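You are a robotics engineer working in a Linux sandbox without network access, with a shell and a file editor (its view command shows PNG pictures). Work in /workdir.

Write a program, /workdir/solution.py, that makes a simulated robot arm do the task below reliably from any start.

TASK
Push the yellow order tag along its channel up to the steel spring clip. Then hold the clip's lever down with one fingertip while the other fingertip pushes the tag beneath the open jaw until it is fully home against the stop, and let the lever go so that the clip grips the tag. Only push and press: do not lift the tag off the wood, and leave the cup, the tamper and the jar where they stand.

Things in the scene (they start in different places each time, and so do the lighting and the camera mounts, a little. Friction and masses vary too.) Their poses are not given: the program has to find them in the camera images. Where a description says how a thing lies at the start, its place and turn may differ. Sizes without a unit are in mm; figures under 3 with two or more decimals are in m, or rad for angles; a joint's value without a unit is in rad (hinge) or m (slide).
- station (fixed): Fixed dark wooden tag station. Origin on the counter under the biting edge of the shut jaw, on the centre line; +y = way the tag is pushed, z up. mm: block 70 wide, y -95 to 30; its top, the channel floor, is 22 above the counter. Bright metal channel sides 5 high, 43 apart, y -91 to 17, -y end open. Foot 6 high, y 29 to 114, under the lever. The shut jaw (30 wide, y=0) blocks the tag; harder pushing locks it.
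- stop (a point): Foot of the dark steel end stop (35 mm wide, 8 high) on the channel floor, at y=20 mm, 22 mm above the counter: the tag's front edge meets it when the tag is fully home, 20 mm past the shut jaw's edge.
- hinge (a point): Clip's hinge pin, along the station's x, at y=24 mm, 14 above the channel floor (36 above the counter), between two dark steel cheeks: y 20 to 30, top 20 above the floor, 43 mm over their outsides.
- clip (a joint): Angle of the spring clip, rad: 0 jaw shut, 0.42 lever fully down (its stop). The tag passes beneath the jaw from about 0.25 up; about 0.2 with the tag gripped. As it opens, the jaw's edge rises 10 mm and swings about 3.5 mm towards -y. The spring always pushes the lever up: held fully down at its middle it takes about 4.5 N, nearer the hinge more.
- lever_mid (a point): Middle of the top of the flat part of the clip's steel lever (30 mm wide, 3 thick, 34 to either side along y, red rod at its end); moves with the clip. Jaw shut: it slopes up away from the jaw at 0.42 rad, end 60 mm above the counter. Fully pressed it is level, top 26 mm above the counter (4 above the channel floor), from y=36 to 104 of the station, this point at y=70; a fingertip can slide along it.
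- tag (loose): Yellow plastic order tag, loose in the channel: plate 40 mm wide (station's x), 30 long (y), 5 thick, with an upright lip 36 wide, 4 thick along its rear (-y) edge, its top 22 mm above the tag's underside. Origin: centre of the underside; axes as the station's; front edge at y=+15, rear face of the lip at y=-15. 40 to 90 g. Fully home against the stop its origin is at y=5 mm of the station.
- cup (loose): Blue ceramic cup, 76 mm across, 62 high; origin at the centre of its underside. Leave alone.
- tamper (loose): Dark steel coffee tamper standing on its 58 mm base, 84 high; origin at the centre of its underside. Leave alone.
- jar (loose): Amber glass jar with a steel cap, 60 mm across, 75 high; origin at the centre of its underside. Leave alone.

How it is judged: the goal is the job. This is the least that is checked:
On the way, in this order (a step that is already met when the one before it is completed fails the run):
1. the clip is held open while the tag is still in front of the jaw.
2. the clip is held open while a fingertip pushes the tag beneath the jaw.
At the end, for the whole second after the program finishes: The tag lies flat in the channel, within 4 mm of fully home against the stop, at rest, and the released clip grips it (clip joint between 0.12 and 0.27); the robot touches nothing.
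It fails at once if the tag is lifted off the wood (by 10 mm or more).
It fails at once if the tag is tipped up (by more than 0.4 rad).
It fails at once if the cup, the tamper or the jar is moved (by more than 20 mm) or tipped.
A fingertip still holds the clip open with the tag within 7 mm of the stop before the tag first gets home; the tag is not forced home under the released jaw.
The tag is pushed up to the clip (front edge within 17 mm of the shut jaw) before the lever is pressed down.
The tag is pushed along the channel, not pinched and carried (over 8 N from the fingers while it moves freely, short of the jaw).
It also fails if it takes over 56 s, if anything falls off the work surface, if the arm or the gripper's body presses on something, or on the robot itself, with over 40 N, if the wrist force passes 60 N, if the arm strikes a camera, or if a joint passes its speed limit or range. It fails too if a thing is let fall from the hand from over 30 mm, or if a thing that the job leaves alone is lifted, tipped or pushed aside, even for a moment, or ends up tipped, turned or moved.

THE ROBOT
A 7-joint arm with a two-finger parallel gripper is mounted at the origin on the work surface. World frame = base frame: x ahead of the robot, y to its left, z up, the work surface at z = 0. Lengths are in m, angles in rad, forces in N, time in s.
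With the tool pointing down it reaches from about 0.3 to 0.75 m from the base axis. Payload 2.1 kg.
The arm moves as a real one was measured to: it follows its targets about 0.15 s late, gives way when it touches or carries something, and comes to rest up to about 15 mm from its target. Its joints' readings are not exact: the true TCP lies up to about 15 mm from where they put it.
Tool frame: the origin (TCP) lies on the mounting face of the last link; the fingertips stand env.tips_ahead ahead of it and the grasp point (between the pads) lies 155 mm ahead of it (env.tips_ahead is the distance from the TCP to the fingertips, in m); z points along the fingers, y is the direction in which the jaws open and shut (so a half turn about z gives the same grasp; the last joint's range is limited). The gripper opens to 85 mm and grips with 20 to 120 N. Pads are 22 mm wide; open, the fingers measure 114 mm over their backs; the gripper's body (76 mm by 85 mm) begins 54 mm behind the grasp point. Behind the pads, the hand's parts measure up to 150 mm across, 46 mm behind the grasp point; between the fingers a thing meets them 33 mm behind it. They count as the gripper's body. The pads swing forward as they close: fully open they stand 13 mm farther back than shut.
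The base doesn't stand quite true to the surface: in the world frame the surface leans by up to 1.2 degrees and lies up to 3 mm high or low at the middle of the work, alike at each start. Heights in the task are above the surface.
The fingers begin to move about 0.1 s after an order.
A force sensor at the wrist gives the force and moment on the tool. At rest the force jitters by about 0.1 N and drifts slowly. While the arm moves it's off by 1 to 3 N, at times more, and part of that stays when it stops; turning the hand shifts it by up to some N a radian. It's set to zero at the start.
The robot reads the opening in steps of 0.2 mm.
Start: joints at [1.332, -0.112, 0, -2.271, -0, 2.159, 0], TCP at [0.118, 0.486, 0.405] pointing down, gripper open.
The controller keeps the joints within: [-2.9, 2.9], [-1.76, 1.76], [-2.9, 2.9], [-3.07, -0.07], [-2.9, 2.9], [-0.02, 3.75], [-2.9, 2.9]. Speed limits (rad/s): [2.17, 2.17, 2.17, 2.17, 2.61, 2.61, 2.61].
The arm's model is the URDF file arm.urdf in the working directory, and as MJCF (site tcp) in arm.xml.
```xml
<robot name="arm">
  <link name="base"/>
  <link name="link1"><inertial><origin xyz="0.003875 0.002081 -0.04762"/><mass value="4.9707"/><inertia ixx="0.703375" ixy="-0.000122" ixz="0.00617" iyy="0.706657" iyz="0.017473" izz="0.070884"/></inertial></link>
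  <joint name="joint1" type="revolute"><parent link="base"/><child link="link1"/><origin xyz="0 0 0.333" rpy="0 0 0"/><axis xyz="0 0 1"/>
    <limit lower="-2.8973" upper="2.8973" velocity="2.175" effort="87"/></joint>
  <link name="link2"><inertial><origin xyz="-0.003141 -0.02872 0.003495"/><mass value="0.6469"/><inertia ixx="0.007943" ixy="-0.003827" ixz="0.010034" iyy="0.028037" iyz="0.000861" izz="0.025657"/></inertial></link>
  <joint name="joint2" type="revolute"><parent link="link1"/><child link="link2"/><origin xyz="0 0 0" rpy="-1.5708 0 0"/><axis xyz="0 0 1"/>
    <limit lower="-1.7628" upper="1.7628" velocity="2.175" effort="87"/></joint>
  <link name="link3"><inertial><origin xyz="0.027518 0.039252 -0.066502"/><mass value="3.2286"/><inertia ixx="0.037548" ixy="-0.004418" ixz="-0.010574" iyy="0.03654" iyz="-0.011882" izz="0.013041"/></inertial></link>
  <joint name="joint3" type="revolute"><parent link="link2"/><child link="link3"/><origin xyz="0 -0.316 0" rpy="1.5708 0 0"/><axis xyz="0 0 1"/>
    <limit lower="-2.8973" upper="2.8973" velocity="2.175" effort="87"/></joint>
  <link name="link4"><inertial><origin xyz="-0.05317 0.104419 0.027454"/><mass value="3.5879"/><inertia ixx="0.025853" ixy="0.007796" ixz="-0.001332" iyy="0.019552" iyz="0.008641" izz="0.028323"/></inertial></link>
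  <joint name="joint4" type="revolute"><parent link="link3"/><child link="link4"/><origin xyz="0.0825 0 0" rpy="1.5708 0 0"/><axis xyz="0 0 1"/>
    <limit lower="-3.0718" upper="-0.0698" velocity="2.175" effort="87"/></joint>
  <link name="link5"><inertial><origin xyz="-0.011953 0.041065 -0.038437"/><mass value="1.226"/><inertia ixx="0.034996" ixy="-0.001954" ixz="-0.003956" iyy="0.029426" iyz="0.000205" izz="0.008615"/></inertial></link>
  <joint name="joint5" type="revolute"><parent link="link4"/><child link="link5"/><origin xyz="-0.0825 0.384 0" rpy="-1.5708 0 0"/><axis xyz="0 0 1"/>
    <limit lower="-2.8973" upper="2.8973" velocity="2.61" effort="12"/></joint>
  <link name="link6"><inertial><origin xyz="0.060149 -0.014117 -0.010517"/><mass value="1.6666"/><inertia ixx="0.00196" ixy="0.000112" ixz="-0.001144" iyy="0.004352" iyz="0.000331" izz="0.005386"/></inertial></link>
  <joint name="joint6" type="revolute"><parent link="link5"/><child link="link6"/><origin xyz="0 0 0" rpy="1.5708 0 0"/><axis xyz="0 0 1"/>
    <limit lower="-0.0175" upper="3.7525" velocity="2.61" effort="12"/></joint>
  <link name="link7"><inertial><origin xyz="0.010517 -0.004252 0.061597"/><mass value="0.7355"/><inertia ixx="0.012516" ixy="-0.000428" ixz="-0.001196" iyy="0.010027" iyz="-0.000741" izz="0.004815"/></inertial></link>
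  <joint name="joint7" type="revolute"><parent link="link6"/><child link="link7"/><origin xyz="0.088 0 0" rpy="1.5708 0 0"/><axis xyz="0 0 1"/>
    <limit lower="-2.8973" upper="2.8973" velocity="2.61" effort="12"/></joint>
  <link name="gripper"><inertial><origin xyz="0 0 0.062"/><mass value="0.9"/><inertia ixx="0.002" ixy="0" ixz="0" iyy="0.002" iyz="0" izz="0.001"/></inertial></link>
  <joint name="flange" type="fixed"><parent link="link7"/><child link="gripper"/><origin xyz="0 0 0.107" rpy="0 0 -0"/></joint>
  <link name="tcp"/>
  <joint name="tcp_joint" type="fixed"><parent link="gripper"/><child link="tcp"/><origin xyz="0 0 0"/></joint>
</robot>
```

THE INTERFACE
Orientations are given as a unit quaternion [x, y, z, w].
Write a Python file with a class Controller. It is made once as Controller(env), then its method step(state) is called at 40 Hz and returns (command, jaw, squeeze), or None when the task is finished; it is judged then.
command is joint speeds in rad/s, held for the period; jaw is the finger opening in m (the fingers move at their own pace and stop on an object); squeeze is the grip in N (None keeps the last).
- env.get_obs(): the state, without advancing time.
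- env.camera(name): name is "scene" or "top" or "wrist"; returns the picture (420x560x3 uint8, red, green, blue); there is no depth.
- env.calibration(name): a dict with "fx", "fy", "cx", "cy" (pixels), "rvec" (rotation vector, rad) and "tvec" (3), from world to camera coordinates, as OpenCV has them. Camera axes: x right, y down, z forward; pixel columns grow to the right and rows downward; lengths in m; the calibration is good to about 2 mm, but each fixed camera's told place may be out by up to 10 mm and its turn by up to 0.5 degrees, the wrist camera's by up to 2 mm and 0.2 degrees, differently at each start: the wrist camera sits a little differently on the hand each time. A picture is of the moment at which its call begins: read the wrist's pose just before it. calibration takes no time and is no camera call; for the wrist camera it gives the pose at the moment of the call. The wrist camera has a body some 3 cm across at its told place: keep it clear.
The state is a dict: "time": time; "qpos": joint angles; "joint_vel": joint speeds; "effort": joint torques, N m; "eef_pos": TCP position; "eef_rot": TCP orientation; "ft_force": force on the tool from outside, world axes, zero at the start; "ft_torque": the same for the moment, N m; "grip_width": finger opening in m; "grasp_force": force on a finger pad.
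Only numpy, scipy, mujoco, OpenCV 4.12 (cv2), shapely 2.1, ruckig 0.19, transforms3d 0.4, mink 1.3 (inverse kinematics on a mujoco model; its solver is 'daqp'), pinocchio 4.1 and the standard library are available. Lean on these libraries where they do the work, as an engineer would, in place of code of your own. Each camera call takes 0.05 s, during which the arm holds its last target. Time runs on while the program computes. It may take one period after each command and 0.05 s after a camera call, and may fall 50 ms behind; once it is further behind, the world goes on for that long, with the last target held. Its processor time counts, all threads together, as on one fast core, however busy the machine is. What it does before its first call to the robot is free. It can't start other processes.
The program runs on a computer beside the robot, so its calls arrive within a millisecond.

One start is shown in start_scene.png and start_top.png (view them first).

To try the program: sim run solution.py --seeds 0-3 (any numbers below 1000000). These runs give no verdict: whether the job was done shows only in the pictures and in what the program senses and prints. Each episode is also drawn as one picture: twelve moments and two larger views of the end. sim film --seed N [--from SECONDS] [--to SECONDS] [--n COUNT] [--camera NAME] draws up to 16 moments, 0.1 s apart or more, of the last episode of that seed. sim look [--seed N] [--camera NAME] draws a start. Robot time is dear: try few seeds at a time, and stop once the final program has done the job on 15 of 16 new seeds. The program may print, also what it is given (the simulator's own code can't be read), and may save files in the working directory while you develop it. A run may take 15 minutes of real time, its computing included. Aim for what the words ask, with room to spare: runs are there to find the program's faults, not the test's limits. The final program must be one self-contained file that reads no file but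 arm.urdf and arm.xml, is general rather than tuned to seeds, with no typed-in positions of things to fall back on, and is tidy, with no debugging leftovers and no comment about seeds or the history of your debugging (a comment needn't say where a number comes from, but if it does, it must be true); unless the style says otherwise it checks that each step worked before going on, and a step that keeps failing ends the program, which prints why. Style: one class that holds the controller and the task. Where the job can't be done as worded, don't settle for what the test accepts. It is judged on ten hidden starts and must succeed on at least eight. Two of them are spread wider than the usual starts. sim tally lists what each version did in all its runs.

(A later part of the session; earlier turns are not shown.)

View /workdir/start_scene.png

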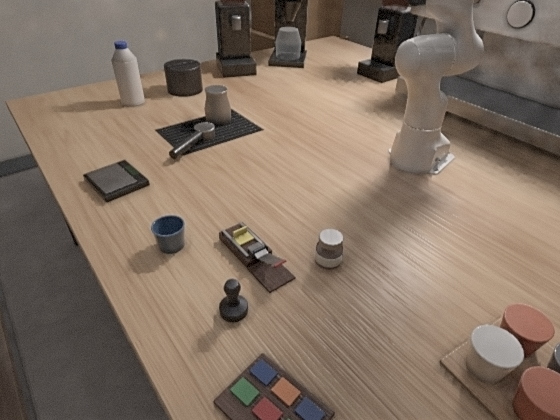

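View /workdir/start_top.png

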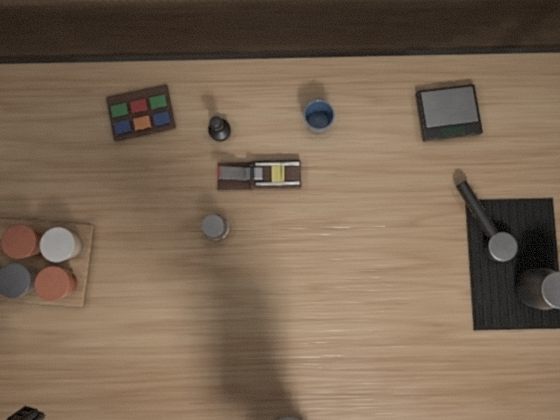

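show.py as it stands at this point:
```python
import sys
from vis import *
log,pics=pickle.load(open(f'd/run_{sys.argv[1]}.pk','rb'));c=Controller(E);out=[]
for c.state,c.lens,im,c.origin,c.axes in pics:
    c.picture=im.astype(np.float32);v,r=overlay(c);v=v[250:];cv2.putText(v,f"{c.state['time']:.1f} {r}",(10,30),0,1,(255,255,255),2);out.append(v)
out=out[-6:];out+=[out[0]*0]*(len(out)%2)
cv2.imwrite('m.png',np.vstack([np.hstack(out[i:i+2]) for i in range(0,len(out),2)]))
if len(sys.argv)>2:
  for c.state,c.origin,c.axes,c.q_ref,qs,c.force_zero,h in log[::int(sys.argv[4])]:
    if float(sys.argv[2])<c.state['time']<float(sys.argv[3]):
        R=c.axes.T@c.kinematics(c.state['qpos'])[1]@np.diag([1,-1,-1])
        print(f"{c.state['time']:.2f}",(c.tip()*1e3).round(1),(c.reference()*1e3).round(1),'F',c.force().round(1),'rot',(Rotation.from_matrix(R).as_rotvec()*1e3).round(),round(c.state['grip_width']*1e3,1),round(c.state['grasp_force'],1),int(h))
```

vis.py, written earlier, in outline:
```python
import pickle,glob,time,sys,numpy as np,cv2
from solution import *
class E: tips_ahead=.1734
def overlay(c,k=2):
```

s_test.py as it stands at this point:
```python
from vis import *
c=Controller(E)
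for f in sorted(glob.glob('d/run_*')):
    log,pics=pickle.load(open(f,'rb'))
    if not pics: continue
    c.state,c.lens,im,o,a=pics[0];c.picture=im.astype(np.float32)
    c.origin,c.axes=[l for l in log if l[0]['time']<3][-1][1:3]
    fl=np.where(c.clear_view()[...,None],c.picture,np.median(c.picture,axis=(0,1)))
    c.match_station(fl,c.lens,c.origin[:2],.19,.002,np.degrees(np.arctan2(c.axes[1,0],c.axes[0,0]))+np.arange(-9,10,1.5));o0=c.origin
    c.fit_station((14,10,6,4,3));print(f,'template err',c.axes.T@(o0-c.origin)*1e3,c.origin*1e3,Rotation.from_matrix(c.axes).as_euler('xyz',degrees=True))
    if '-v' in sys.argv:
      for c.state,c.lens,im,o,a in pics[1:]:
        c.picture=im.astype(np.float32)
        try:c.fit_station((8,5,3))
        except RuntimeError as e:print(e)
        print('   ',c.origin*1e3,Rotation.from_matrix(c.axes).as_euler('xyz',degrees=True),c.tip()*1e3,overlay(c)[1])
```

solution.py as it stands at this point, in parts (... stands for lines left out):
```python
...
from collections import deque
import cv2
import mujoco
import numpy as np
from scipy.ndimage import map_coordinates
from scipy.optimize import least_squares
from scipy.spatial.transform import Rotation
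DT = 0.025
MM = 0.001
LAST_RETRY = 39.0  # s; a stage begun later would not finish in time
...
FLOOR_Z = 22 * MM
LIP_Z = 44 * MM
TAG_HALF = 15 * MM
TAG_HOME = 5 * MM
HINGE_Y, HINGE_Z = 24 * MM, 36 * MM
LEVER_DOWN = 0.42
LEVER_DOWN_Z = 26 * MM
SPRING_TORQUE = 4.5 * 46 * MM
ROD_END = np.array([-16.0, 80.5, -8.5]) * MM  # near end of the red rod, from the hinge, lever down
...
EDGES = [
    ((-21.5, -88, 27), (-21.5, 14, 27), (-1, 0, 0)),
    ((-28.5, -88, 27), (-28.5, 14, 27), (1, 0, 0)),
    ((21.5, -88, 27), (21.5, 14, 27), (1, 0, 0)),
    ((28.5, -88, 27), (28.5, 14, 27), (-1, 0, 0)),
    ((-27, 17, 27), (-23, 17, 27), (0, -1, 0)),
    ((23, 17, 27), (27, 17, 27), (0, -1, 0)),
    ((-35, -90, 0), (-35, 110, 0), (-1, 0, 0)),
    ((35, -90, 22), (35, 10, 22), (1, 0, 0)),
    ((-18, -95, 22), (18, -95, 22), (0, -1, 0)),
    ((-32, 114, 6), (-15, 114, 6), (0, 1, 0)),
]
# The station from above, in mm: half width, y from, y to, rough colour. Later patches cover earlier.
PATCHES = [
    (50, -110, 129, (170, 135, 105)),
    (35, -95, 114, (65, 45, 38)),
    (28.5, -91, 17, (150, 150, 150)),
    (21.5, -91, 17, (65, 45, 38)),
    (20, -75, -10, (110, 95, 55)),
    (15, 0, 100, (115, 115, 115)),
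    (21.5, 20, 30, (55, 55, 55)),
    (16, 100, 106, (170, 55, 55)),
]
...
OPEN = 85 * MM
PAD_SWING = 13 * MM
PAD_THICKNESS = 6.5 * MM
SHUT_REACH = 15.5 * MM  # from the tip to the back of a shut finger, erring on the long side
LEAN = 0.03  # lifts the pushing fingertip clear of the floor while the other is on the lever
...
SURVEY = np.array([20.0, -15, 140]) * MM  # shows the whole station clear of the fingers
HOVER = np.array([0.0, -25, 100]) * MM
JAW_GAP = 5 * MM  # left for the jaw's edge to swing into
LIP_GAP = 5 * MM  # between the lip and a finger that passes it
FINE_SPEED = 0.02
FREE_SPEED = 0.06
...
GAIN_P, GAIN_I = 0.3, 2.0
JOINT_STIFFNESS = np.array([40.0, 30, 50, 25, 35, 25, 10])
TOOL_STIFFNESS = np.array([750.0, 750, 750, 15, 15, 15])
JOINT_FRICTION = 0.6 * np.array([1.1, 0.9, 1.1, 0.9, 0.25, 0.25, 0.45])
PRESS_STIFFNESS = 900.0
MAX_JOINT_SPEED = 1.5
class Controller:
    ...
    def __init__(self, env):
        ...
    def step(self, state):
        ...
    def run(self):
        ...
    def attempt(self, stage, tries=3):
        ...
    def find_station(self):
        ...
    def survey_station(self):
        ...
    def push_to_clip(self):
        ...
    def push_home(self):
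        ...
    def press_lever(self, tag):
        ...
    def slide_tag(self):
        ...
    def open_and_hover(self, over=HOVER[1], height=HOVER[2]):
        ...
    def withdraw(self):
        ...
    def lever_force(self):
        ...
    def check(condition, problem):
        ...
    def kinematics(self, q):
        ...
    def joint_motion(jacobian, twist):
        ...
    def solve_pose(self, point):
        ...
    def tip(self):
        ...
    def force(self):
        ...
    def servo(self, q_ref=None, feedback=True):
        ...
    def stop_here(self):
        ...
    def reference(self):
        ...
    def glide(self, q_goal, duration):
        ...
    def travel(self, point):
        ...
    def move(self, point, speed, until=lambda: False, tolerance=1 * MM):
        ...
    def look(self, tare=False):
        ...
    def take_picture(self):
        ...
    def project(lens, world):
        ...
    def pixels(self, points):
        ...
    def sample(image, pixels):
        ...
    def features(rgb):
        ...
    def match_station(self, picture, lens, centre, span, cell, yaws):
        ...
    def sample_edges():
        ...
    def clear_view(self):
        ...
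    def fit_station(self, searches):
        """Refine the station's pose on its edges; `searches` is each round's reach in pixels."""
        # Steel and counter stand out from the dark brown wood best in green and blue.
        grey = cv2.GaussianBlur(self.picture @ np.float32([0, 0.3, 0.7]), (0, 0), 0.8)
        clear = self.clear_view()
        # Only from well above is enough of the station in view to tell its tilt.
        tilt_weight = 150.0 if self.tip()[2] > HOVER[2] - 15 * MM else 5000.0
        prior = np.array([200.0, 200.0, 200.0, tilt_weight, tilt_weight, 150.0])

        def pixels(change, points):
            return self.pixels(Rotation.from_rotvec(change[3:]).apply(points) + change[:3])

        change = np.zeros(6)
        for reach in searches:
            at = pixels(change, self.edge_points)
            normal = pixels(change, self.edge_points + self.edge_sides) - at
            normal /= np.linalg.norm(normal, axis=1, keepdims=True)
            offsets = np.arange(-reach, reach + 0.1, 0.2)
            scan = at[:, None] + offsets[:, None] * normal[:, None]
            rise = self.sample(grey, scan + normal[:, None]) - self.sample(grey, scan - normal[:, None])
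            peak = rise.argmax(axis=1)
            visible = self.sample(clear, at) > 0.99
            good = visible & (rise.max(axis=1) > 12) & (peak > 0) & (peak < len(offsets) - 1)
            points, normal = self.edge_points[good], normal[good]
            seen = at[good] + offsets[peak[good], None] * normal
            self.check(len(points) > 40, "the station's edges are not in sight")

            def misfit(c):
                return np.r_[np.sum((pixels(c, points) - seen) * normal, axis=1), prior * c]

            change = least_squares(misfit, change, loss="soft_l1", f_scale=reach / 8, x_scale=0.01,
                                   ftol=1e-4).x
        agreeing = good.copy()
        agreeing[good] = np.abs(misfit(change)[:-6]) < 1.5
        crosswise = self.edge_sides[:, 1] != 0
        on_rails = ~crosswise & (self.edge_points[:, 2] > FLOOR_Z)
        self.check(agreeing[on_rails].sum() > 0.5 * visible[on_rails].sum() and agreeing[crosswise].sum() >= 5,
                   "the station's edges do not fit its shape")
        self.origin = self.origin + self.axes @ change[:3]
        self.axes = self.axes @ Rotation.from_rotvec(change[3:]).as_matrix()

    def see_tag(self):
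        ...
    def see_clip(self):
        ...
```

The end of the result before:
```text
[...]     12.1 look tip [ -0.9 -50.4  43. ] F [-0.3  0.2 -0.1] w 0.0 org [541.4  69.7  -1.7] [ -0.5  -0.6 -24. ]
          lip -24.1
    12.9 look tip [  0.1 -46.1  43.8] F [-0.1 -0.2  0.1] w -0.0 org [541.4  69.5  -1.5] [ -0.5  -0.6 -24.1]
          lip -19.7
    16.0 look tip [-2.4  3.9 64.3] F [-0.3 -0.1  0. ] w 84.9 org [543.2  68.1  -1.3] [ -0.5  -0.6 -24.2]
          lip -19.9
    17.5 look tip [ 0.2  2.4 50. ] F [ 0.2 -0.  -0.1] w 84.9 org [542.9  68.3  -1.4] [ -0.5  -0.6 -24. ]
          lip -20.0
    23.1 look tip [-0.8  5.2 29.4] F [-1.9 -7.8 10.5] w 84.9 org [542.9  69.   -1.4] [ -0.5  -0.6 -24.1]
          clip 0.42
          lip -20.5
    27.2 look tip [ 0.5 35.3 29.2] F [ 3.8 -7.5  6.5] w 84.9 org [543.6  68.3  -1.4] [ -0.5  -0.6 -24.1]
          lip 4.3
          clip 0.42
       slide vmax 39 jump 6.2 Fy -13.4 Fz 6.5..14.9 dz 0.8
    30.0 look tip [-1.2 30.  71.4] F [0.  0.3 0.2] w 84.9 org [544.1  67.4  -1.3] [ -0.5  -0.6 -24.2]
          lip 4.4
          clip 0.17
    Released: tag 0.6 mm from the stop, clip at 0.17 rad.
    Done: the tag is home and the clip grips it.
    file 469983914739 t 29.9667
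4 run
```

```bash
cd /workdir; python show.py 469896427256 24 29 6; cat > dbgfit.py <<'E'
from vis import *
I=np.concatenate([[i]*max(6,int(np.linalg.norm(np.subtract(a,b))/3)) for i,(a,b,_) in enumerate(EDGES)])
src=open('solution.py').read().replace("        crosswise = self.edge_sides","        S.append((agreeing,visible))\n        crosswise = self.edge_sides")
ns={'S':[]};exec(src,ns);c=ns['Controller'](E);S=ns['S'];c.check=lambda *a:0
rows=[]
for f in sorted(glob.glob('d/run_*')):
    log,pics=pickle.load(open(f,'rb'))
    for p0,p in zip(pics,pics[1:]):
        c.state,c.lens,im=p[:3];c.origin,c.axes=p0[3:];c.picture=im.astype(np.float32);c.fit_station((8,5,3));a,v=S[-1]
        rail=a[I<4].sum()/v[I<4].sum();cross=a[np.isin(I,(4,5,8,9))].sum()
        if (rail<.75 or cross<10) and '546877' not in f:print(f[-9:-3],round(c.state['time'],1),(c.tip()*1e3).round(),round(rail,2),cross,[f"{a[I==i].sum()}/{v[I==i].sum()}" for i in range(len(EDGES))])
        if '427256' in f and 26<c.state['time']<30:cv2.imwrite('m2.png',overlay(c,3)[0])
E
python dbgfit.py
```

View /workdir/m2.png

```text
24.17 [ 1.7  5.2 29.8] [ 1.8  5.5 29.8] F [-0.1 -7.8 11. ] rot [-32.  -2. -12.] 84.9 5.6 1
24.32 [ 1.7  5.2 29.8] [ 1.7  6.2 29.8] F [-0.3 -8.1 11. ] rot [-32.  -2. -12.] 84.9 5.6 1
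24.47 [ 1.7  5.2 29.8] [ 1.7  7.3 29.8] F [-0.3 -8.  11.4] rot [-32.  -2. -12.] 84.9 5.7 1
24.62 [ 1.8  5.3 29.8] [ 1.7  8.8 29.8] F [-0.5 -8.7 11.3] rot [-32.  -2. -12.] 84.9 5.8 1
24.77 [ 1.8  5.4 29.8] [ 1.6 10.6 29.9] F [ -1.1 -10.6  11.6] rot [-32.  -2. -12.] 84.9 5.9 1
24.92 [ 1.9  5.6 29.8] [ 1.5 12.6 29.9] F [ -2.2 -12.7  12. ] rot [-32.  -2. -12.] 84.9 6.1 1
25.07 [ 2.1  6.4 29.7] [ 1.4 14.8 29.9] F [ -3.4 -14.9  14.3] rot [-32.  -2. -10.] 84.9 7.3 1
25.22 [ 2.4  7.1 29.7] [ 1.3 17.1 29.9] F [ -4.4 -16.6  16.2] rot [-33.  -2.  -8.] 84.9 8.3 1
25.37 [ 3.2 10.1 29.8] [ 1.2 19.5 29.9] F [ -2.6 -15.7  15.1] rot [-33.  -1.  -2.] 84.9 7.6 1
25.52 [ 4.2 16.5 29.8] [ 1.  21.9 29.9] F [ -1.  -14.   12.6] rot [-32.   0.  10.] 84.9 7.0 1
25.67 [ 4.1 21.7 29.8] [ 0.8 24.3 29.8] F [  0.6 -12.9  12. ] rot [-30.   1.  11.] 84.9 6.2 1
25.82 [ 3.5 25.  29.8] [ 0.7 26.5 29.8] F [  1.3 -11.1  11.1] rot [-28.   2.   7.] 84.9 5.7 1
25.97 [ 2.8 27.9 29.8] [ 0.5 28.6 29.8] F [  2.1 -10.4  10.4] rot [-27.   3.   4.] 84.9 5.2 1
26.12 [ 2.  30.8 29.8] [ 0.4 30.4 29.8] F [ 2.5 -9.8  8.9] rot [-27.   5.   3.] 84.9 4.8 1
26.27 [ 1.2 33.  29.8] [ 0.2 32.  29.8] F [ 3.1 -9.4  8.7] rot [-26.   6.   2.] 84.9 4.6 1
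26.42 [ 1.  33.9 30. ] [ 0.1 33.2 29.8] F [  3.1 -10.1   7.6] rot [-26.   5.   1.] 84.9 5.0 1
26.57 [ 1.  34.1 30. ] [ 0.  34.1 29.8] F [  2.9 -11.8   7.7] rot [-27.   3.   1.] 84.9 5.3 1
26.72 [ 1.  34.2 30. ] [ 0.  34.5 29.8] F [  2.9 -12.3   7.7] rot [-27.   1.   1.] 84.9 5.7 1
26.87 [ 1.  34.3 30.1] [-0.  34.5 29.8] F [  3.2 -12.6   7.6] rot [-28.  -0.   1.] 84.9 5.8 1
27.02 [ 1.  34.3 30.1] [-0.  34.5 29.8] F [  3.4 -12.7   7.6] rot [-28.  -1.   1.] 84.9 5.9 1
27.17 [ 1.  34.3 30.1] [-0.  34.5 29.8] F [  3.5 -12.9   7.5] rot [-28.  -2.   1.] 84.9 5.9 1
27.32 [ 1.  34.3 30.1] [-0.  34.5 29.8] F [  3.7 -13.1   7.5] rot [-28.  -2.   1.] 84.9 5.9 1
27.47 [ 1.  34.3 30.1] [-0.  34.5 29.8] F [  3.7 -13.1   7.4] rot [-28.  -2.   1.] 84.9 5.9 1
27.62 [ 1.  34.3 30.1] [-0.  34.5 29.8] F [  4.1 -13.1   7.5] rot [-28.  -3.   1.] 84.9 6.0 1
27.77 [ 1.  34.3 30.1] [-0.  34.5 29.8] F [  4.  -13.1   7.6] rot [-28.  -3.   1.] 84.9 6.1 1
27.92 [ 1.  34.4 30.1] [-0.  34.5 29.8] F [  4.1 -13.2   7.4] rot [-28.  -3.   1.] 84.9 6.1 1
28.12 [ 1.  34.4 30.1] [ 0.1 33.7 29.8] F [  4.3 -13.4   7.6] rot [-28.  -3.   1.] 84.9 6.1 1
28.27 [ 1.  34.3 30.1] [ 0.2 31.6 29.9] F [  4.8 -12.    7.6] rot [-28.  -3.   1.] 84.9 5.6 1
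28.42 [ 0.9 34.2 30.1] [ 0.4 28.8 29.9] F [  5.3 -10.    7.5] rot [-28.  -3.   0.] 84.9 5.0 1
28.57 [ 0.8 34.  30.1] [ 0.6 25.6 30. ] F [ 5.2 -5.8  6.4] rot [-28.  -3.  -0.] 84.9 4.0 1
28.72 [ 0.7 33.7 30. ] [ 0.8 22.7 30.1] F [ 5.6 -1.8  6.6] rot [-28.  -3.  -1.] 84.9 3.5 1
28.87 [ 0.6 33.4 30. ] [ 0.9 20.4 30.1] F [5.7 2.3 6.8] rot [-27.  -3.  -2.] 84.9 3.5 1
699372 27.5 [-1. 33. 30.] 0.7 18 ['11/20', '20/20', '0/8', '9/9', '6/6', '6/6', '27/57', '9/9', '0/0', '6/6']
106079 12.3 [ -2. -52.  43.] 0.59 17 ['8/34', '34/34', '7/12', '5/12', '6/6', '6/6', '26/58', '2/10', '5/5', '0/0']
106079 17.0 [ 0. -2. 49.] 0.71 23 ['7/34', '33/34', '18/22', '22/22', '6/6', '6/6', '39/66', '22/22', '5/7', '6/6']
106079 23.0 [ 1.  2. 32.] 0.64 18 ['1/30', '30/30', '12/18', '19/19', '6/6', '6/6', '36/66', '19/19', '0/0', '6/6']
106079 28.9 [ 1. -3. 49.] 0.73 24 ['8/34', '33/34', '19/22', '22/22', '6/6', '6/6', '35/66', '22/22', '6/7', '6/6']
106079 34.8 [ 1.  2. 32.] 0.63 18 ['0/30', '30/30', '12/19', '20/20', '6/6', '6/6', '46/66', '19/19', '0/0', '6/6']
106079 40.7 [ 1. -3. 49.] 0.71 23 ['4/34', '34/34', '20/22', '22/22', '6/6', '6/6', '18/66', '22/22', '5/7', '6/6']
106079 46.8 [ 1.  2. 32.] 0.64 18 ['1/30', '30/30', '12/19', '20/20', '6/6', '6/6', '39/66', '19/19', '0/0', '6/6']
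331785 10.8 [ -1. -51.  43.] 0.69 12 ['17/34', '34/34', '7/11', '4/11', '6/6', '6/6', '45/58', '0/10', '0/5', '0/0']
331785 25.0 [-2. 33. 30.] 0.59 11 ['9/20', '18/20', '0/9', '8/10', '6/6', '5/6', '46/57', '9/9', '0/0', '0/6']
485569 10.7 [ -1. -51.  43.] 0.68 15 ['16/34', '34/34', '7/11', '4/11', '6/6', '6/6', '41/58', '0/10', '3/5', '0/0']
485569 21.2 [ 1.  3. 30.] 0.7 17 ['9/30', '29/29', '10/18', '19/19', '6/6', '5/6', '38/66', '17/19', '0/0', '6/6']
485569 24.3 [ 2. 33. 30.] 0.54 11 ['11/20', '10/19', '0/8', '9/9', '6/6', '4/6', '45/57', '9/9', '0/0', '1/6']
427256 12.3 [ -2. -52.  43.] 0.59 17 ['8/34', '34/34', '7/12', '5/12', '6/6', '6/6', '26/58', '2/10', '5/5', '0/0']
427256 13.2 [  0. -47.  44.] 0.59 18 ['9/34', '30/34', '8/10', '5/10', '6/6', '6/6', '31/59', '1/8', '6/6', '0/0']
427256 18.3 [ 1.  3. 50.] 0.7 23 ['9/34', '33/34', '16/21', '19/21', '6/6', '6/6', '31/66', '20/20', '5/6', '6/6']
427256 24.0 [ 2.  5. 30.] 0.6 16 ['6/29', '26/28', '6/17', '17/18', '6/6', '5/6', '48/66', '17/18', '0/0', '5/6']
427256 27.9 [-1. 34. 30.] 0.5 16 ['0/20', '19/19', '0/8', '9/9', '6/6', '4/6', '30/57', '9/9', '0/0', '6/6']
427256 32.0 [-2.  3. 65.] 0.75 26 ['11/34', '34/34', '17/23', '23/23', '6/6', '6/6', '37/66', '22/22', '8/8', '6/6']
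427256 34.0 [-1. 27. 50.] 0.54 18 ['0/26', '26/26', '3/13', '13/13', '6/6', '6/6', '36/63', '13/13', '0/0', '6/6']
427256 39.9 [-0. 33. 30.] 0.51 17 ['0/20', '20/20', '0/9', '10/10', '6/6', '5/6', '18/57', '9/9', '0/0', '6/6']
427256 41.8 [ 1. 34. 30.] 0.61 15 ['6/20', '19/19', '0/8', '9/9', '4/6', '5/6', '35/56', '9/9', '0/0', '6/6']
914739 23.1 [-1.  5. 29.] 0.74 17 ['18/29', '25/29', '9/18', '18/19', '6/6', '5/6', '63/66', '18/18', '0/0', '6/6']
914739 27.2 [ 1. 35. 29.] 0.69 11 ['14/19', '17/19', '0/8', '7/9', '6/6', '5/6', '54/56', '8/8', '0/0', '0/6']
907557 12.3 [ -2. -51.  43.] 0.74 12 ['23/34', '34/34', '6/11', '4/11', '6/6', '6/6', '56/58', '0/10', '0/5', '0/0']
907557 22.4 [ 1.  3. 30.] 0.62 17 ['3/30', '29/29', '10/18', '18/19', '6/6', '5/6', '64/66', '15/19', '0/0', '6/6']
907557 25.7 [ 1. 33. 30.] 0.67 14 ['11/20', '20/20', '0/8', '7/9', '6/6', '2/6', '56/57', '8/9', '0/0', '6/6']
```

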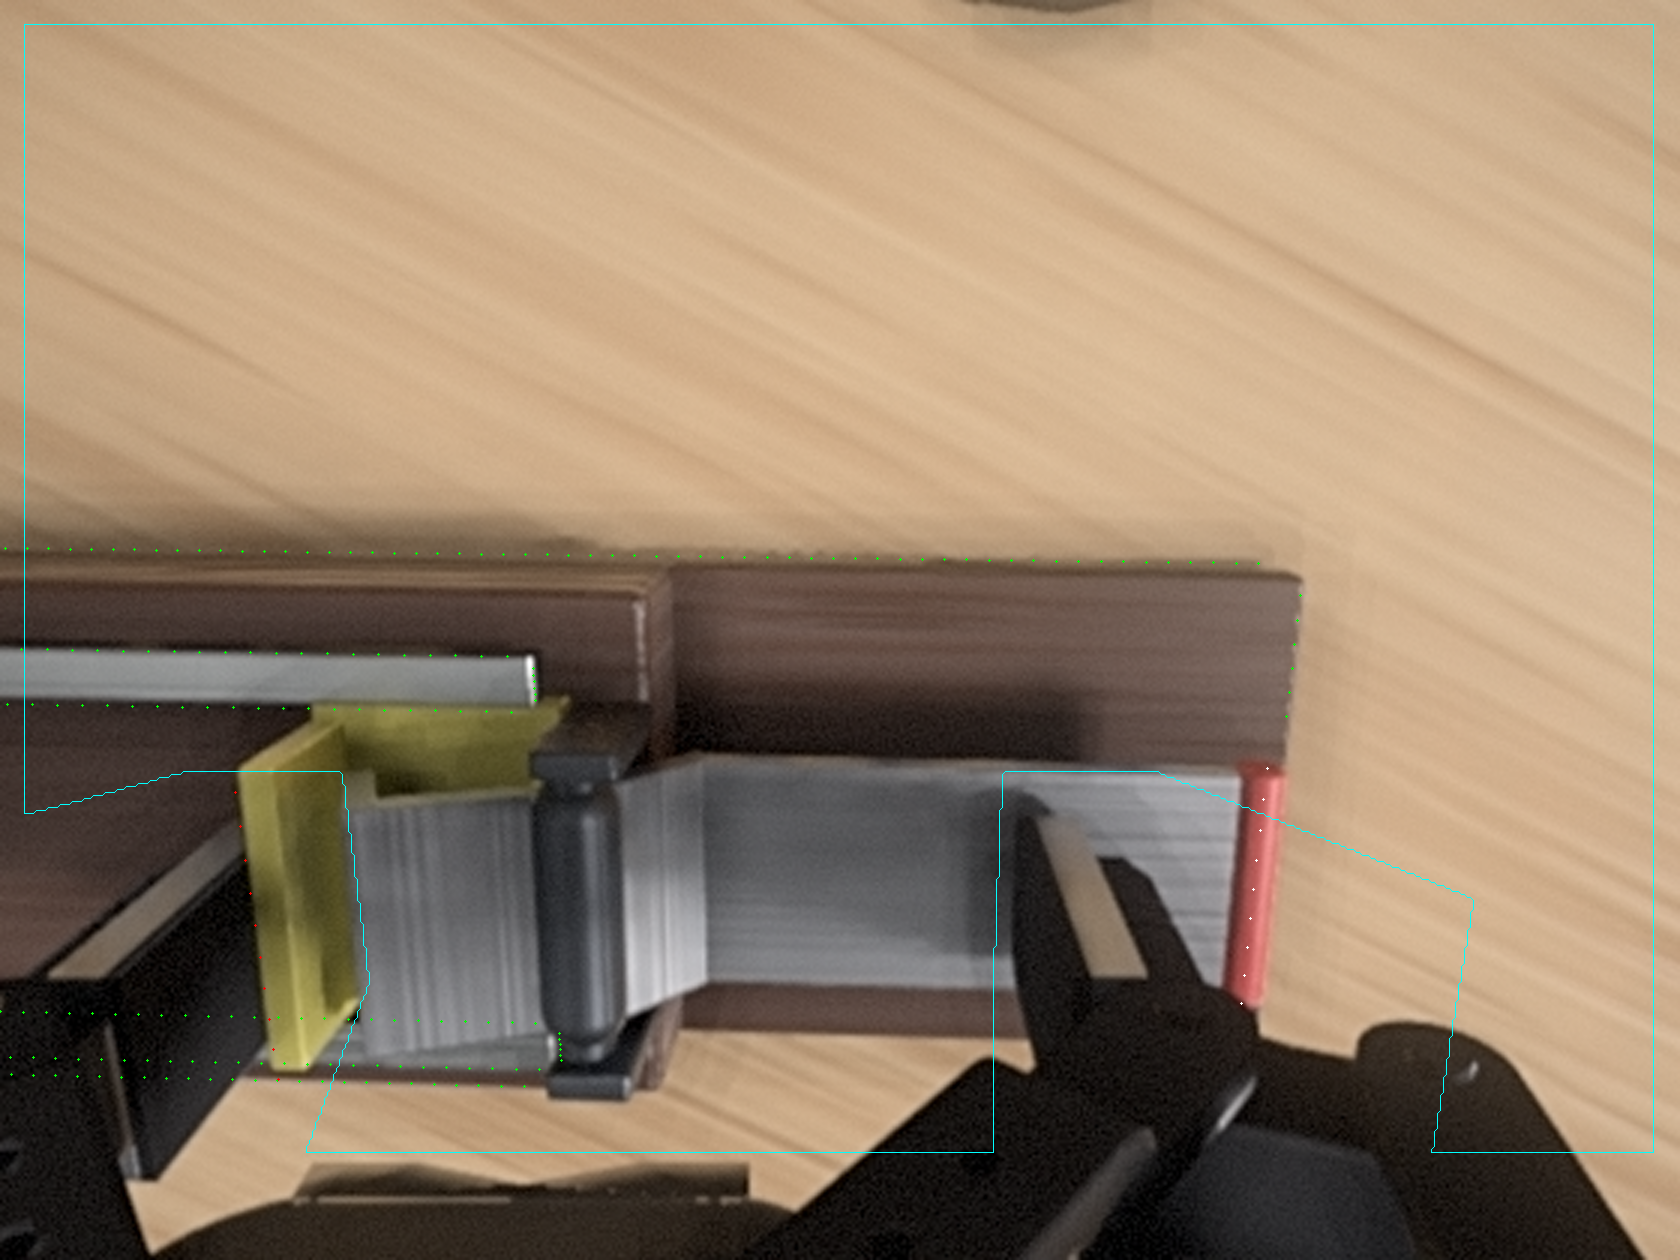

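```bash
cd /workdir; python - <<'E'
s=open('solution.py').read()
a=s.index("EDGES = [");b=s.index("    ((-27, 17")
s=s[:a]+s[a:b].replace("21.5","21.7").replace("28.5","28.3")+s[b:]
s=s.replace("[:-6]) < 1.5","[:-6]) < 2.5").replace("> 0.5 * visible[on_rails]","> 0.45 * visible[on_rails]")
open('solution.py','w').write(s)
E
cat > tilt.py <<'E'
from vis import *
base=open('solution.py').read()
for name,e in(('full','((-35, -90, 0), (-35, 110, 0), (-1, 0, 0)),'),('foot','((-35, 50, 0), (-35, 110, 0), (-1, 0, 0)),'),('none','')):
    ns={};exec(base.replace('((-35, -90, 0), (-35, 110, 0), (-1, 0, 0)),',e),ns);c=ns['Controller'](E);T=[];Z=[];C=[]
    for f in sorted(glob.glob('d/run_*')):
        log,pics=pickle.load(open(f,'rb'))
        if len(pics)<8 or '131890' in f or '106079' in f:continue
        c.origin,c.axes=pics[0][3],Rotation.from_euler('z',Rotation.from_matrix(pics[0][4]).as_euler('xyz')[2]).as_matrix();cl=[]
        for i,p in enumerate(pics):
            c.state,c.lens,im=p[:3];c.picture=im.astype(np.float32);c.fit_station((8,5,3))
            if i==1:T.append(np.degrees(c.axes[:2,2]))
            if c.tip()[2]<.034:z=c.tip()[2]*1e3
        Z.append(z);C.append(c.see_clip())
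    print(name,np.array(T).T,np.std(T,0),'\n',np.array(Z),np.array(C))
E
python tilt.py; python dbgfit.py
```

```text
full [[ 0.26  0.91  0.06 -0.3   0.06  1.16 -0.4  -0.09  0.23  0.44]
 [ 1.08  1.55  1.3   0.54  1.3   2.41  0.79  1.06  1.17  1.05]] [0.47 0.47] 
 [31.47 29.58 29.64 30.48 29.67 29.56 28.88 29.45 29.54 30.63] [0.18 0.21 0.17 0.18 0.17 0.17 0.18 0.17 0.19 0.19]
foot [[0.55 0.76 0.95 0.11 0.95 1.3  0.05 0.17 0.39 0.58]
 [1.12 1.52 2.18 0.55 2.18 2.62 0.75 1.4  1.12 0.99]] [0.39 0.64] 
 [30.67 29.6  28.47 30.29 29.02 29.35 28.36 29.25 29.21 30.14] [0.19 0.2  0.2  0.19 0.19 0.19 0.19 0.18 0.2  0.2 ]
none [[0.76 0.85 1.27 0.27 1.27 1.21 0.52 0.44 0.61 0.9 ]
 [0.94 1.52 2.26 0.46 2.26 2.57 0.54 1.67 0.99 0.78]] [0.34 0.73] 
 [30.41 29.3  28.3  30.21 28.72 29.96 28.01 29.07 28.9  30.01] [0.2  0.21 0.21 0.2  0.2  0.19 0.2  0.18 0.2  0.21]
907557 25.7 [ 1. 33. 29.] 0.68 15 ['12/20', '20/20', '0/8', '7/9', '6/6', '3/6', '56/57', '9/9', '0/0', '6/6']
```

```bash
cd /workdir; sed -i 's/((-35, -90, 0), (-35, 110, 0)/((-35, 50, 0), (-35, 110, 0)/' solution.py; python dbgfit.py; python s_test.py; awk 'length>110{print FILENAME": "FNR}' solution.py; sed -n 1,345p solution.py
```

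```text
907557 25.7 [ 1. 33. 29.] 0.71 15 ['13/20', '19/19', '0/8', '8/9', '6/6', '3/6', '20/20', '9/9', '0/0', '6/6']
d/run_127095503186.pk template err [0.18 1.6  1.  ] [ 599.23 -103.43   -0.97] [ -0.99   0.05 -21.93]
d/run_127096546877.pk template err [ 1.44 -4.32  1.28] [506.7   -8.89  -1.35] [-1.61  2.13 27.51]
d/run_127101131890.pk template err [ 1.12 -1.27  1.53] [470.71  25.1   -1.54] [-1.41  1.25  6.45]
d/run_382467699372.pk template err [ 1.12 -1.27  1.53] [470.71  25.1   -1.54] [-1.41  1.25  6.45]
d/run_382477106079.pk template err [ 1.44 -4.32  1.28] [506.7   -8.89  -1.35] [-1.61  2.13 27.51]
d/run_382485331785.pk template err [ 0.8  -0.45  1.18] [711.1   30.16  -1.18] [-1.49  0.7  17.48]
d/run_382597162445.pk template err [-0.12 -0.59  2.33] [486.35   6.46  -2.33] [ -0.56  -0.05 -25.3 ]
d/run_469816485569.pk template err [ 0.8  -0.45  1.18] [711.1   30.16  -1.18] [-1.49  0.7  17.48]
d/run_469896427256.pk template err [ 1.44 -4.32  1.28] [506.7   -8.89  -1.35] [-1.61  2.13 27.51]
d/run_469983914739.pk template err [ 0.9  -4.45  1.26] [543.01  66.42  -1.3 ] [ -0.46  -0.06 -24.35]
d/run_470023907557.pk template err [ 0.6  -0.51  2.45] [573.26  -3.79  -2.45] [-0.73  0.18 22.51]
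d/run_873608918878.pk template err [ 0.99  0.47 -0.08] [606.91 -35.98   0.09] [ -1.13  -0.14 -26.1 ]
d/run_947966345663.pk template err [ 0.86 -1.39  0.45] [ 599.71 -102.39   -0.47] [ -1.03   0.07 -21.93]
solution.py: 143
solution.py: 448
solution.py: 488
"""Push the order tag up to the spring clip, hold the clip open and push the tag home.

The top camera finds the station roughly; the wrist camera then measures the station, the tag
and the clip's angle before and after every step. The shut fingers push the tag up to the jaw.
The open hand then comes down with one fingertip behind the tag and the other on the lever,
and slides along the channel with a set downward force until the tag meets the stop.

Lengths are in metres. Unless a name says otherwise, points are in the station's frame.
"""
from collections import deque

import cv2
import mujoco
import numpy as np
from scipy.ndimage import map_coordinates
from scipy.optimize import least_squares
from scipy.spatial.transform import Rotation

DT = 0.025
MM = 0.001
LAST_RETRY = 39.0  # s; a stage begun later would not finish in time

# Station, clip and tag.
FLOOR_Z = 22 * MM
LIP_Z = 44 * MM
TAG_HALF = 15 * MM
TAG_HOME = 5 * MM
HINGE_Y, HINGE_Z = 24 * MM, 36 * MM
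LEVER_DOWN = 0.42
LEVER_DOWN_Z = 26 * MM
SPRING_TORQUE = 4.5 * 46 * MM
ROD_END = np.array([-16.0, 80.5, -8.5]) * MM  # near end of the red rod, from the hinge, lever down

# Edges seen from the station's -x side, in mm: two ends and the direction of the brighter side.
EDGES = [
    ((-21.7, -88, 27), (-21.7, 14, 27), (-1, 0, 0)),
    ((-28.3, -88, 27), (-28.3, 14, 27), (1, 0, 0)),
    ((21.7, -88, 27), (21.7, 14, 27), (1, 0, 0)),
    ((28.3, -88, 27), (28.3, 14, 27), (-1, 0, 0)),
    ((-27, 17, 27), (-23, 17, 27), (0, -1, 0)),
    ((23, 17, 27), (27, 17, 27), (0, -1, 0)),
    ((-35, 50, 0), (-35, 110, 0), (-1, 0, 0)),
    ((35, -90, 22), (35, 10, 22), (1, 0, 0)),
    ((-18, -95, 22), (18, -95, 22), (0, -1, 0)),
    ((-32, 114, 6), (-15, 114, 6), (0, 1, 0)),
]
# The station from above, in mm: half width, y from, y to, rough colour. Later patches cover earlier.
PATCHES = [
    (50, -110, 129, (170, 135, 105)),
    (35, -95, 114, (65, 45, 38)),
    (28.5, -91, 17, (150, 150, 150)),
    (21.5, -91, 17, (65, 45, 38)),
    (20, -75, -10, (110, 95, 55)),
    (15, 0, 100, (115, 115, 115)),
    (21.5, 20, 30, (55, 55, 55)),
    (16, 100, 106, (170, 55, 55)),
]

# Hand. Its "tip" is the point midway between the fully open fingertips.
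OPEN = 85 * MM
PAD_SWING = 13 * MM
PAD_THICKNESS = 6.5 * MM
SHUT_REACH = 15.5 * MM  # from the tip to the back of a shut finger, erring on the long side
LEAN = 0.03  # lifts the pushing fingertip clear of the floor while the other is on the lever

# Plan.
SURVEY = np.array([20.0, -15, 140]) * MM  # shows the whole station clear of the fingers
HOVER = np.array([0.0, -25, 100]) * MM
JAW_GAP = 5 * MM  # left for the jaw's edge to swing into
LIP_GAP = 5 * MM  # between the lip and a finger that passes it
FINE_SPEED = 0.02
FREE_SPEED = 0.06

# Servo, with a model of the arm's stiffness and joint friction for feed-forward.
GAIN_P, GAIN_I = 0.3, 2.0
JOINT_STIFFNESS = np.array([40.0, 30, 50, 25, 35, 25, 10])
TOOL_STIFFNESS = np.array([750.0, 750, 750, 15, 15, 15])
JOINT_FRICTION = 0.6 * np.array([1.1, 0.9, 1.1, 0.9, 0.25, 0.25, 0.45])
PRESS_STIFFNESS = 900.0
MAX_JOINT_SPEED = 1.5


class Controller:
    """The task is a generator that yields one vector of joint speeds for each control period."""

    def __init__(self, env):
        self.env = env
        self.model = mujoco.MjModel.from_xml_path("arm.xml")
        self.data = mujoco.MjData(self.model)
        self.tip_ahead = env.tips_ahead - PAD_SWING
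        self.edge_points, self.edge_sides = self.sample_edges()
        self.state = None
        self.jaw = OPEN
        self.origin, self.axes = np.zeros(3), np.eye(3)  # the station's frame in the world
        self.picture = self.lens = None  # the last wrist picture and its calibration
        self.force_zero = np.zeros(3)
        self.q_ref = self.q_sent = self.q_lagged = self.history = None
        self.bias = np.zeros(7)
        self.slip = np.zeros(7)
        self.holding_lever = False
        self.task = self.run()

    def step(self, state):
        self.state = state
        speeds = next(self.task, None)
        return None if speeds is None else (speeds, self.jaw, 20.0)

    # ---------------------------------------------------------------- task

    def run(self):
        q = self.state["qpos"]
        self.q_ref, self.q_sent, self.q_lagged = q.copy(), q.copy(), q.copy()
        self.history = deque([q.copy()] * 3)
        try:
            for stage in (self.find_station, self.survey_station, self.push_to_clip, self.push_home):
                yield from self.attempt(stage)
            print("Done: the tag is home and the clip grips it.")
        except RuntimeError as error:
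            print(f"Stopped: {error}")

    def attempt(self, stage, tries=3):
        """Run a stage; when one of its checks fails, get clear and run it again."""
        for left in reversed(range(tries)):
            try:
                return (yield from stage())
            except RuntimeError as error:
                print(f"{stage.__name__}: {error}")
                yield from self.withdraw()
                if not left or self.state["time"] > LAST_RETRY:
                    raise

    def find_station(self):
        """Find the station with the top camera and bring the hand over it."""
        yield self.servo(feedback=False)
        self.match_station(self.env.camera("top"), self.env.calibration("top"),
                           centre=(0.55, 0.0), span=0.5, cell=4 * MM, yaws=np.arange(-180, 180, 6))
        yield from self.travel(SURVEY)

    def survey_station(self):
        """Find the station again with the wrist camera, now relative to the hand."""
        yield from self.move(SURVEY, FREE_SPEED, tolerance=5 * MM)
        self.take_picture()
        fingerless = np.where(self.clear_view()[..., None], self.picture, np.median(self.picture, axis=(0, 1)))
        yaw = np.degrees(np.arctan2(self.axes[1, 0], self.axes[0, 0]))
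        self.match_station(fingerless, self.lens, centre=self.origin[:2], span=0.19,
                           cell=2 * MM, yaws=yaw + np.arange(-9, 10, 1.5))
        self.fit_station(searches=(14, 10, 6, 4, 3))

    def push_to_clip(self):
        """Push the tag along the channel with the shut fingers until it is just short of the jaw."""
        yield from self.open_and_hover()
        tag = self.see_tag()
        goal = -JAW_GAP - TAG_HALF
        if tag < goal - 2 * MM:
            self.jaw = 0.0
            y = tag - TAG_HALF - SHUT_REACH - 8 * MM
            z = FLOOR_Z + 9 * MM + PAD_SWING
            yield from self.move([0, y, LIP_Z + PAD_SWING + 12 * MM], FREE_SPEED, tolerance=2 * MM)
            self.check(self.state["grip_width"] < 2 * MM, "the fingers did not shut")
            yield from self.look(tare=True)
            free = yield from self.move([0, y, z], 1.5 * FINE_SPEED, until=lambda: self.force()[2] > 5,
                                        tolerance=2 * MM)
            self.check(free, "the fingers met something on the way down behind the tag")
            y = goal - TAG_HALF - SHUT_REACH
            for _ in range(5):
                free = yield from self.move([0, y, z], FINE_SPEED, until=lambda: self.force()[1] < -5)
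                self.check(free, "the tag is stuck in the channel")
                yield from self.look()
                tag = self.see_tag()
                if tag > goal - 2 * MM:
                    break
                y = self.tip()[1] + goal - tag
            self.check(tag > goal - 2 * MM, "the tag did not reach the clip")
            yield from self.withdraw()

    def push_home(self):
        """Hold the lever down, push the tag to the stop, let go and check the result."""
        yield from self.open_and_hover(over=-JAW_GAP - 2 * TAG_HALF - LIP_GAP + OPEN / 2, height=65 * MM)
        tag = self.see_tag()
        self.check(tag > -TAG_HALF - 12 * MM, "the tag is not at the clip")
        yield from self.press_lever(tag)
        yield from self.slide_tag()
        yield from self.withdraw()
        yield from self.look()
        tag, clip = self.see_tag(), self.see_clip()
        print(f"Released: tag {(TAG_HOME - tag) / MM:.1f} mm from the stop, clip at {clip:.2f} rad.")
        self.check(abs(tag - TAG_HOME) < 2.5 * MM, "the tag is not home")
        self.check(0.1 < clip < 0.3, "the clip does not grip the tag")

    def press_lever(self, tag):
        y = tag - TAG_HALF - LIP_GAP + OPEN / 2
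        yield from self.move([0, y, LIP_Z + 6 * MM], FINE_SPEED)
        yield from self.look(tare=True)
        y = self.see_tag() - TAG_HALF - LIP_GAP + OPEN / 2
        free = yield from self.move([0, y, LEVER_DOWN_Z + 5 * MM], 0.6 * FINE_SPEED,
                                    until=lambda: self.force()[2] > 1.8)
        self.check(not free, "the fingertip missed the lever")
        # Close up to the lip while the load is light: near the hinge a loaded fingertip sticks and jumps.
        yield from self.move([0, y + LIP_GAP + 1 * MM, self.tip()[2]], FINE_SPEED)
        self.holding_lever = True
        heights = deque(maxlen=12)
        for _ in range(int(6 / DT)):
            heights.append(self.tip()[2])
            pressing = self.force()[2] > self.lever_force() - 1.5
            if pressing and len(heights) == heights.maxlen and np.ptp(heights) < 0.3 * MM:
                break
            self.stop_here()  # the fingertip rides with the lever instead of straining sideways
            yield self.servo()
        yield from self.look()
        self.check(self.see_clip() > 0.35, "the lever did not go down")

    def slide_tag(self):
        tag = self.see_tag()
        for _ in range(3):
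            y_home = max(TAG_HOME - TAG_HALF + OPEN / 2, self.tip()[1] + TAG_HOME - tag)
            z = self.tip()[2]
            yield from self.move([0, y_home + 2 * MM, z], 0.6 * FINE_SPEED,
                                 until=lambda: self.force()[1] < -self.force()[2] - 6)
            yield from self.look()
            tag = self.see_tag()
            self.check(self.see_clip() > 0.3, "the lever came up during the push")
            if tag > TAG_HOME - 1.2 * MM:
                return
        raise RuntimeError("the tag did not reach the stop")

    def open_and_hover(self, over=HOVER[1], height=HOVER[2]):
        self.jaw = OPEN
        yield from self.move([0, over, height], FREE_SPEED, tolerance=2 * MM)
        self.check(self.state["grip_width"] > OPEN - 3 * MM, "the fingers did not open")
        yield from self.look()

    def withdraw(self):
        """Back away from the tag's lip, so as not to drag it upwards, and then rise."""
        x, y, z = self.tip()
        if z < LIP_Z + PAD_SWING + 5 * MM:
            yield from self.move([x, y - 3 * LIP_GAP, z], FINE_SPEED,
                                 until=lambda: self.tip()[1] < y - LIP_GAP / 2)
            self.holding_lever = False
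            self.stop_here()
            yield from self.move([x, y - LIP_GAP, LIP_Z + PAD_SWING + 15 * MM], 0.6 * FREE_SPEED,
                                 tolerance=3 * MM)

    def lever_force(self):
        """Downward force that keeps the lever on its stop against the spring and the fingertip's drag."""
        arm = self.tip()[1] + OPEN / 2 + PAD_THICKNESS - HINGE_Y
        drag = np.clip(-self.force()[1], 0, 15)
        return (SPRING_TORQUE + drag * (HINGE_Z - LEVER_DOWN_Z)) / max(arm, 20 * MM) + 2.0

    @staticmethod
    def check(condition, problem):
        if not condition:
            raise RuntimeError(problem)

    # ---------------------------------------------------------------- motion

    def kinematics(self, q):
        """The tip's world position and orientation, and the Jacobians at the tip and at the TCP."""
        self.data.qpos[:] = q
        mujoco.mj_kinematics(self.model, self.data)
        mujoco.mj_comPos(self.model, self.data)
        site = self.data.site("tcp")
        rot = site.xmat.reshape(3, 3).copy()
        pos = site.xpos + rot[:, 2] * self.tip_ahead
        at_tip, at_tcp = np.zeros((2, 6, 7))
        mujoco.mj_jac(self.model, self.data, at_tip[:3], at_tip[3:], pos, self.model.body("gripper").id)
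        mujoco.mj_jacSite(self.model, self.data, at_tcp[:3], at_tcp[3:], site.id)
        return pos, rot, at_tip, at_tcp

    @staticmethod
    def joint_motion(jacobian, twist):
        """Joint motion that gives a twist; joint 3 is left still to settle the redundancy."""
        return np.insert(np.linalg.solve(np.delete(jacobian, 2, axis=1), twist), 2, 0.0)

    def solve_pose(self, point):
        """Joints that put the tip at a point, fingers down and opening along the channel."""
        goal = self.origin + self.axes @ point
        facing = self.axes @ Rotation.from_euler("x", np.pi - LEAN).as_matrix()
        q = self.q_ref.copy()
        for _ in range(40):
            pos, rot, jacobian, _ = self.kinematics(q)
            error = np.r_[goal - pos, Rotation.from_matrix(facing @ rot.T).as_rotvec()]
            if np.linalg.norm(error) < 1e-5:
                break
            change = self.joint_motion(jacobian, error)
            q += change / max(1.0, np.abs(change).max() / 0.2)
        low, high = self.model.jnt_range.T
        reachable = np.linalg.norm(error) < 1e-4 and np.all((q > low + 0.05) & (q < high - 0.05))
        self.check(reachable, "the station is out of reach")
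        return q

    def tip(self):
        return self.axes.T @ (self.kinematics(self.state["qpos"])[0] - self.origin)

    def force(self):
        return self.axes.T @ (self.state["ft_force"] - self.force_zero)

    def servo(self, q_ref=None, feedback=True):
        """Joint speeds for one period: reference, friction feed-forward and PI correction.

        While the lever is held, the correction along the station's z acts on force, not position.
        """
        if q_ref is not None:
            self.slip = np.clip(self.slip + (q_ref - self.q_ref) / 0.001, -1, 1)
            self.q_ref = q_ref
        self.history.append(self.q_ref)
        self.q_lagged += 0.25 * (self.history.popleft() - self.q_lagged)
        pos, rot, jacobian, at_tcp = self.kinematics(self.state["qpos"])
        pos_ref, rot_ref, _, _ = self.kinematics(self.q_lagged)
        error = np.r_[pos_ref - pos, Rotation.from_matrix(rot_ref @ rot.T).as_rotvec()]
        if self.holding_lever:
            up = self.axes[:, 2]
            rise = np.clip((self.force()[2] - self.lever_force()) / PRESS_STIFFNESS, -7 * MM, 7 * MM)
            error[:3] += up * (rise - up @ error[:3])
        correction = self.joint_motion(jacobian, error) if feedback else np.zeros(7)
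        self.bias = np.clip(self.bias + GAIN_I * DT * correction, -0.2, 0.2)
        stiffness = np.diag(JOINT_STIFFNESS) + at_tcp.T @ (TOOL_STIFFNESS[:, None] * at_tcp)
        friction = np.linalg.solve(stiffness, JOINT_FRICTION * self.slip)
        target = self.q_ref + self.bias + GAIN_P * correction + friction
        speeds = np.clip((target - self.q_sent) / DT, -MAX_JOINT_SPEED, MAX_JOINT_SPEED)
        self.q_sent += speeds * DT
        return speeds

    def stop_here(self):
        """Bring the reference to where the tip is, without a jump in the arm's target."""
        change = self.solve_pose(self.tip()) - self.q_ref
        self.q_ref = self.q_ref + change
        self.q_lagged = self.q_ref.copy()
        self.history = deque([self.q_ref] * 3)
        self.bias -= change

    def reference(self):
        return self.axes.T @ (self.kinematics(self.q_ref)[0] - self.origin)

    def glide(self, q_goal, duration):
        q_start, steps = self.q_ref, int(np.ceil(duration / DT))
        for u in np.arange(1, steps + 1) / steps:
            yield q_start + (q_goal - q_start) * u * u * (3 - 2 * u)

    def travel(self, point):
        """A long move through free air."""
        q_goal = self.solve_pose(point)
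        for q in self.glide(q_goal, 0.8 + 1.2 * np.abs(q_goal - self.q_ref).max()):
            yield self.servo(q, feedback=False)
        for _ in range(int(0.5 / DT)):
            yield self.servo(feedback=False)
```

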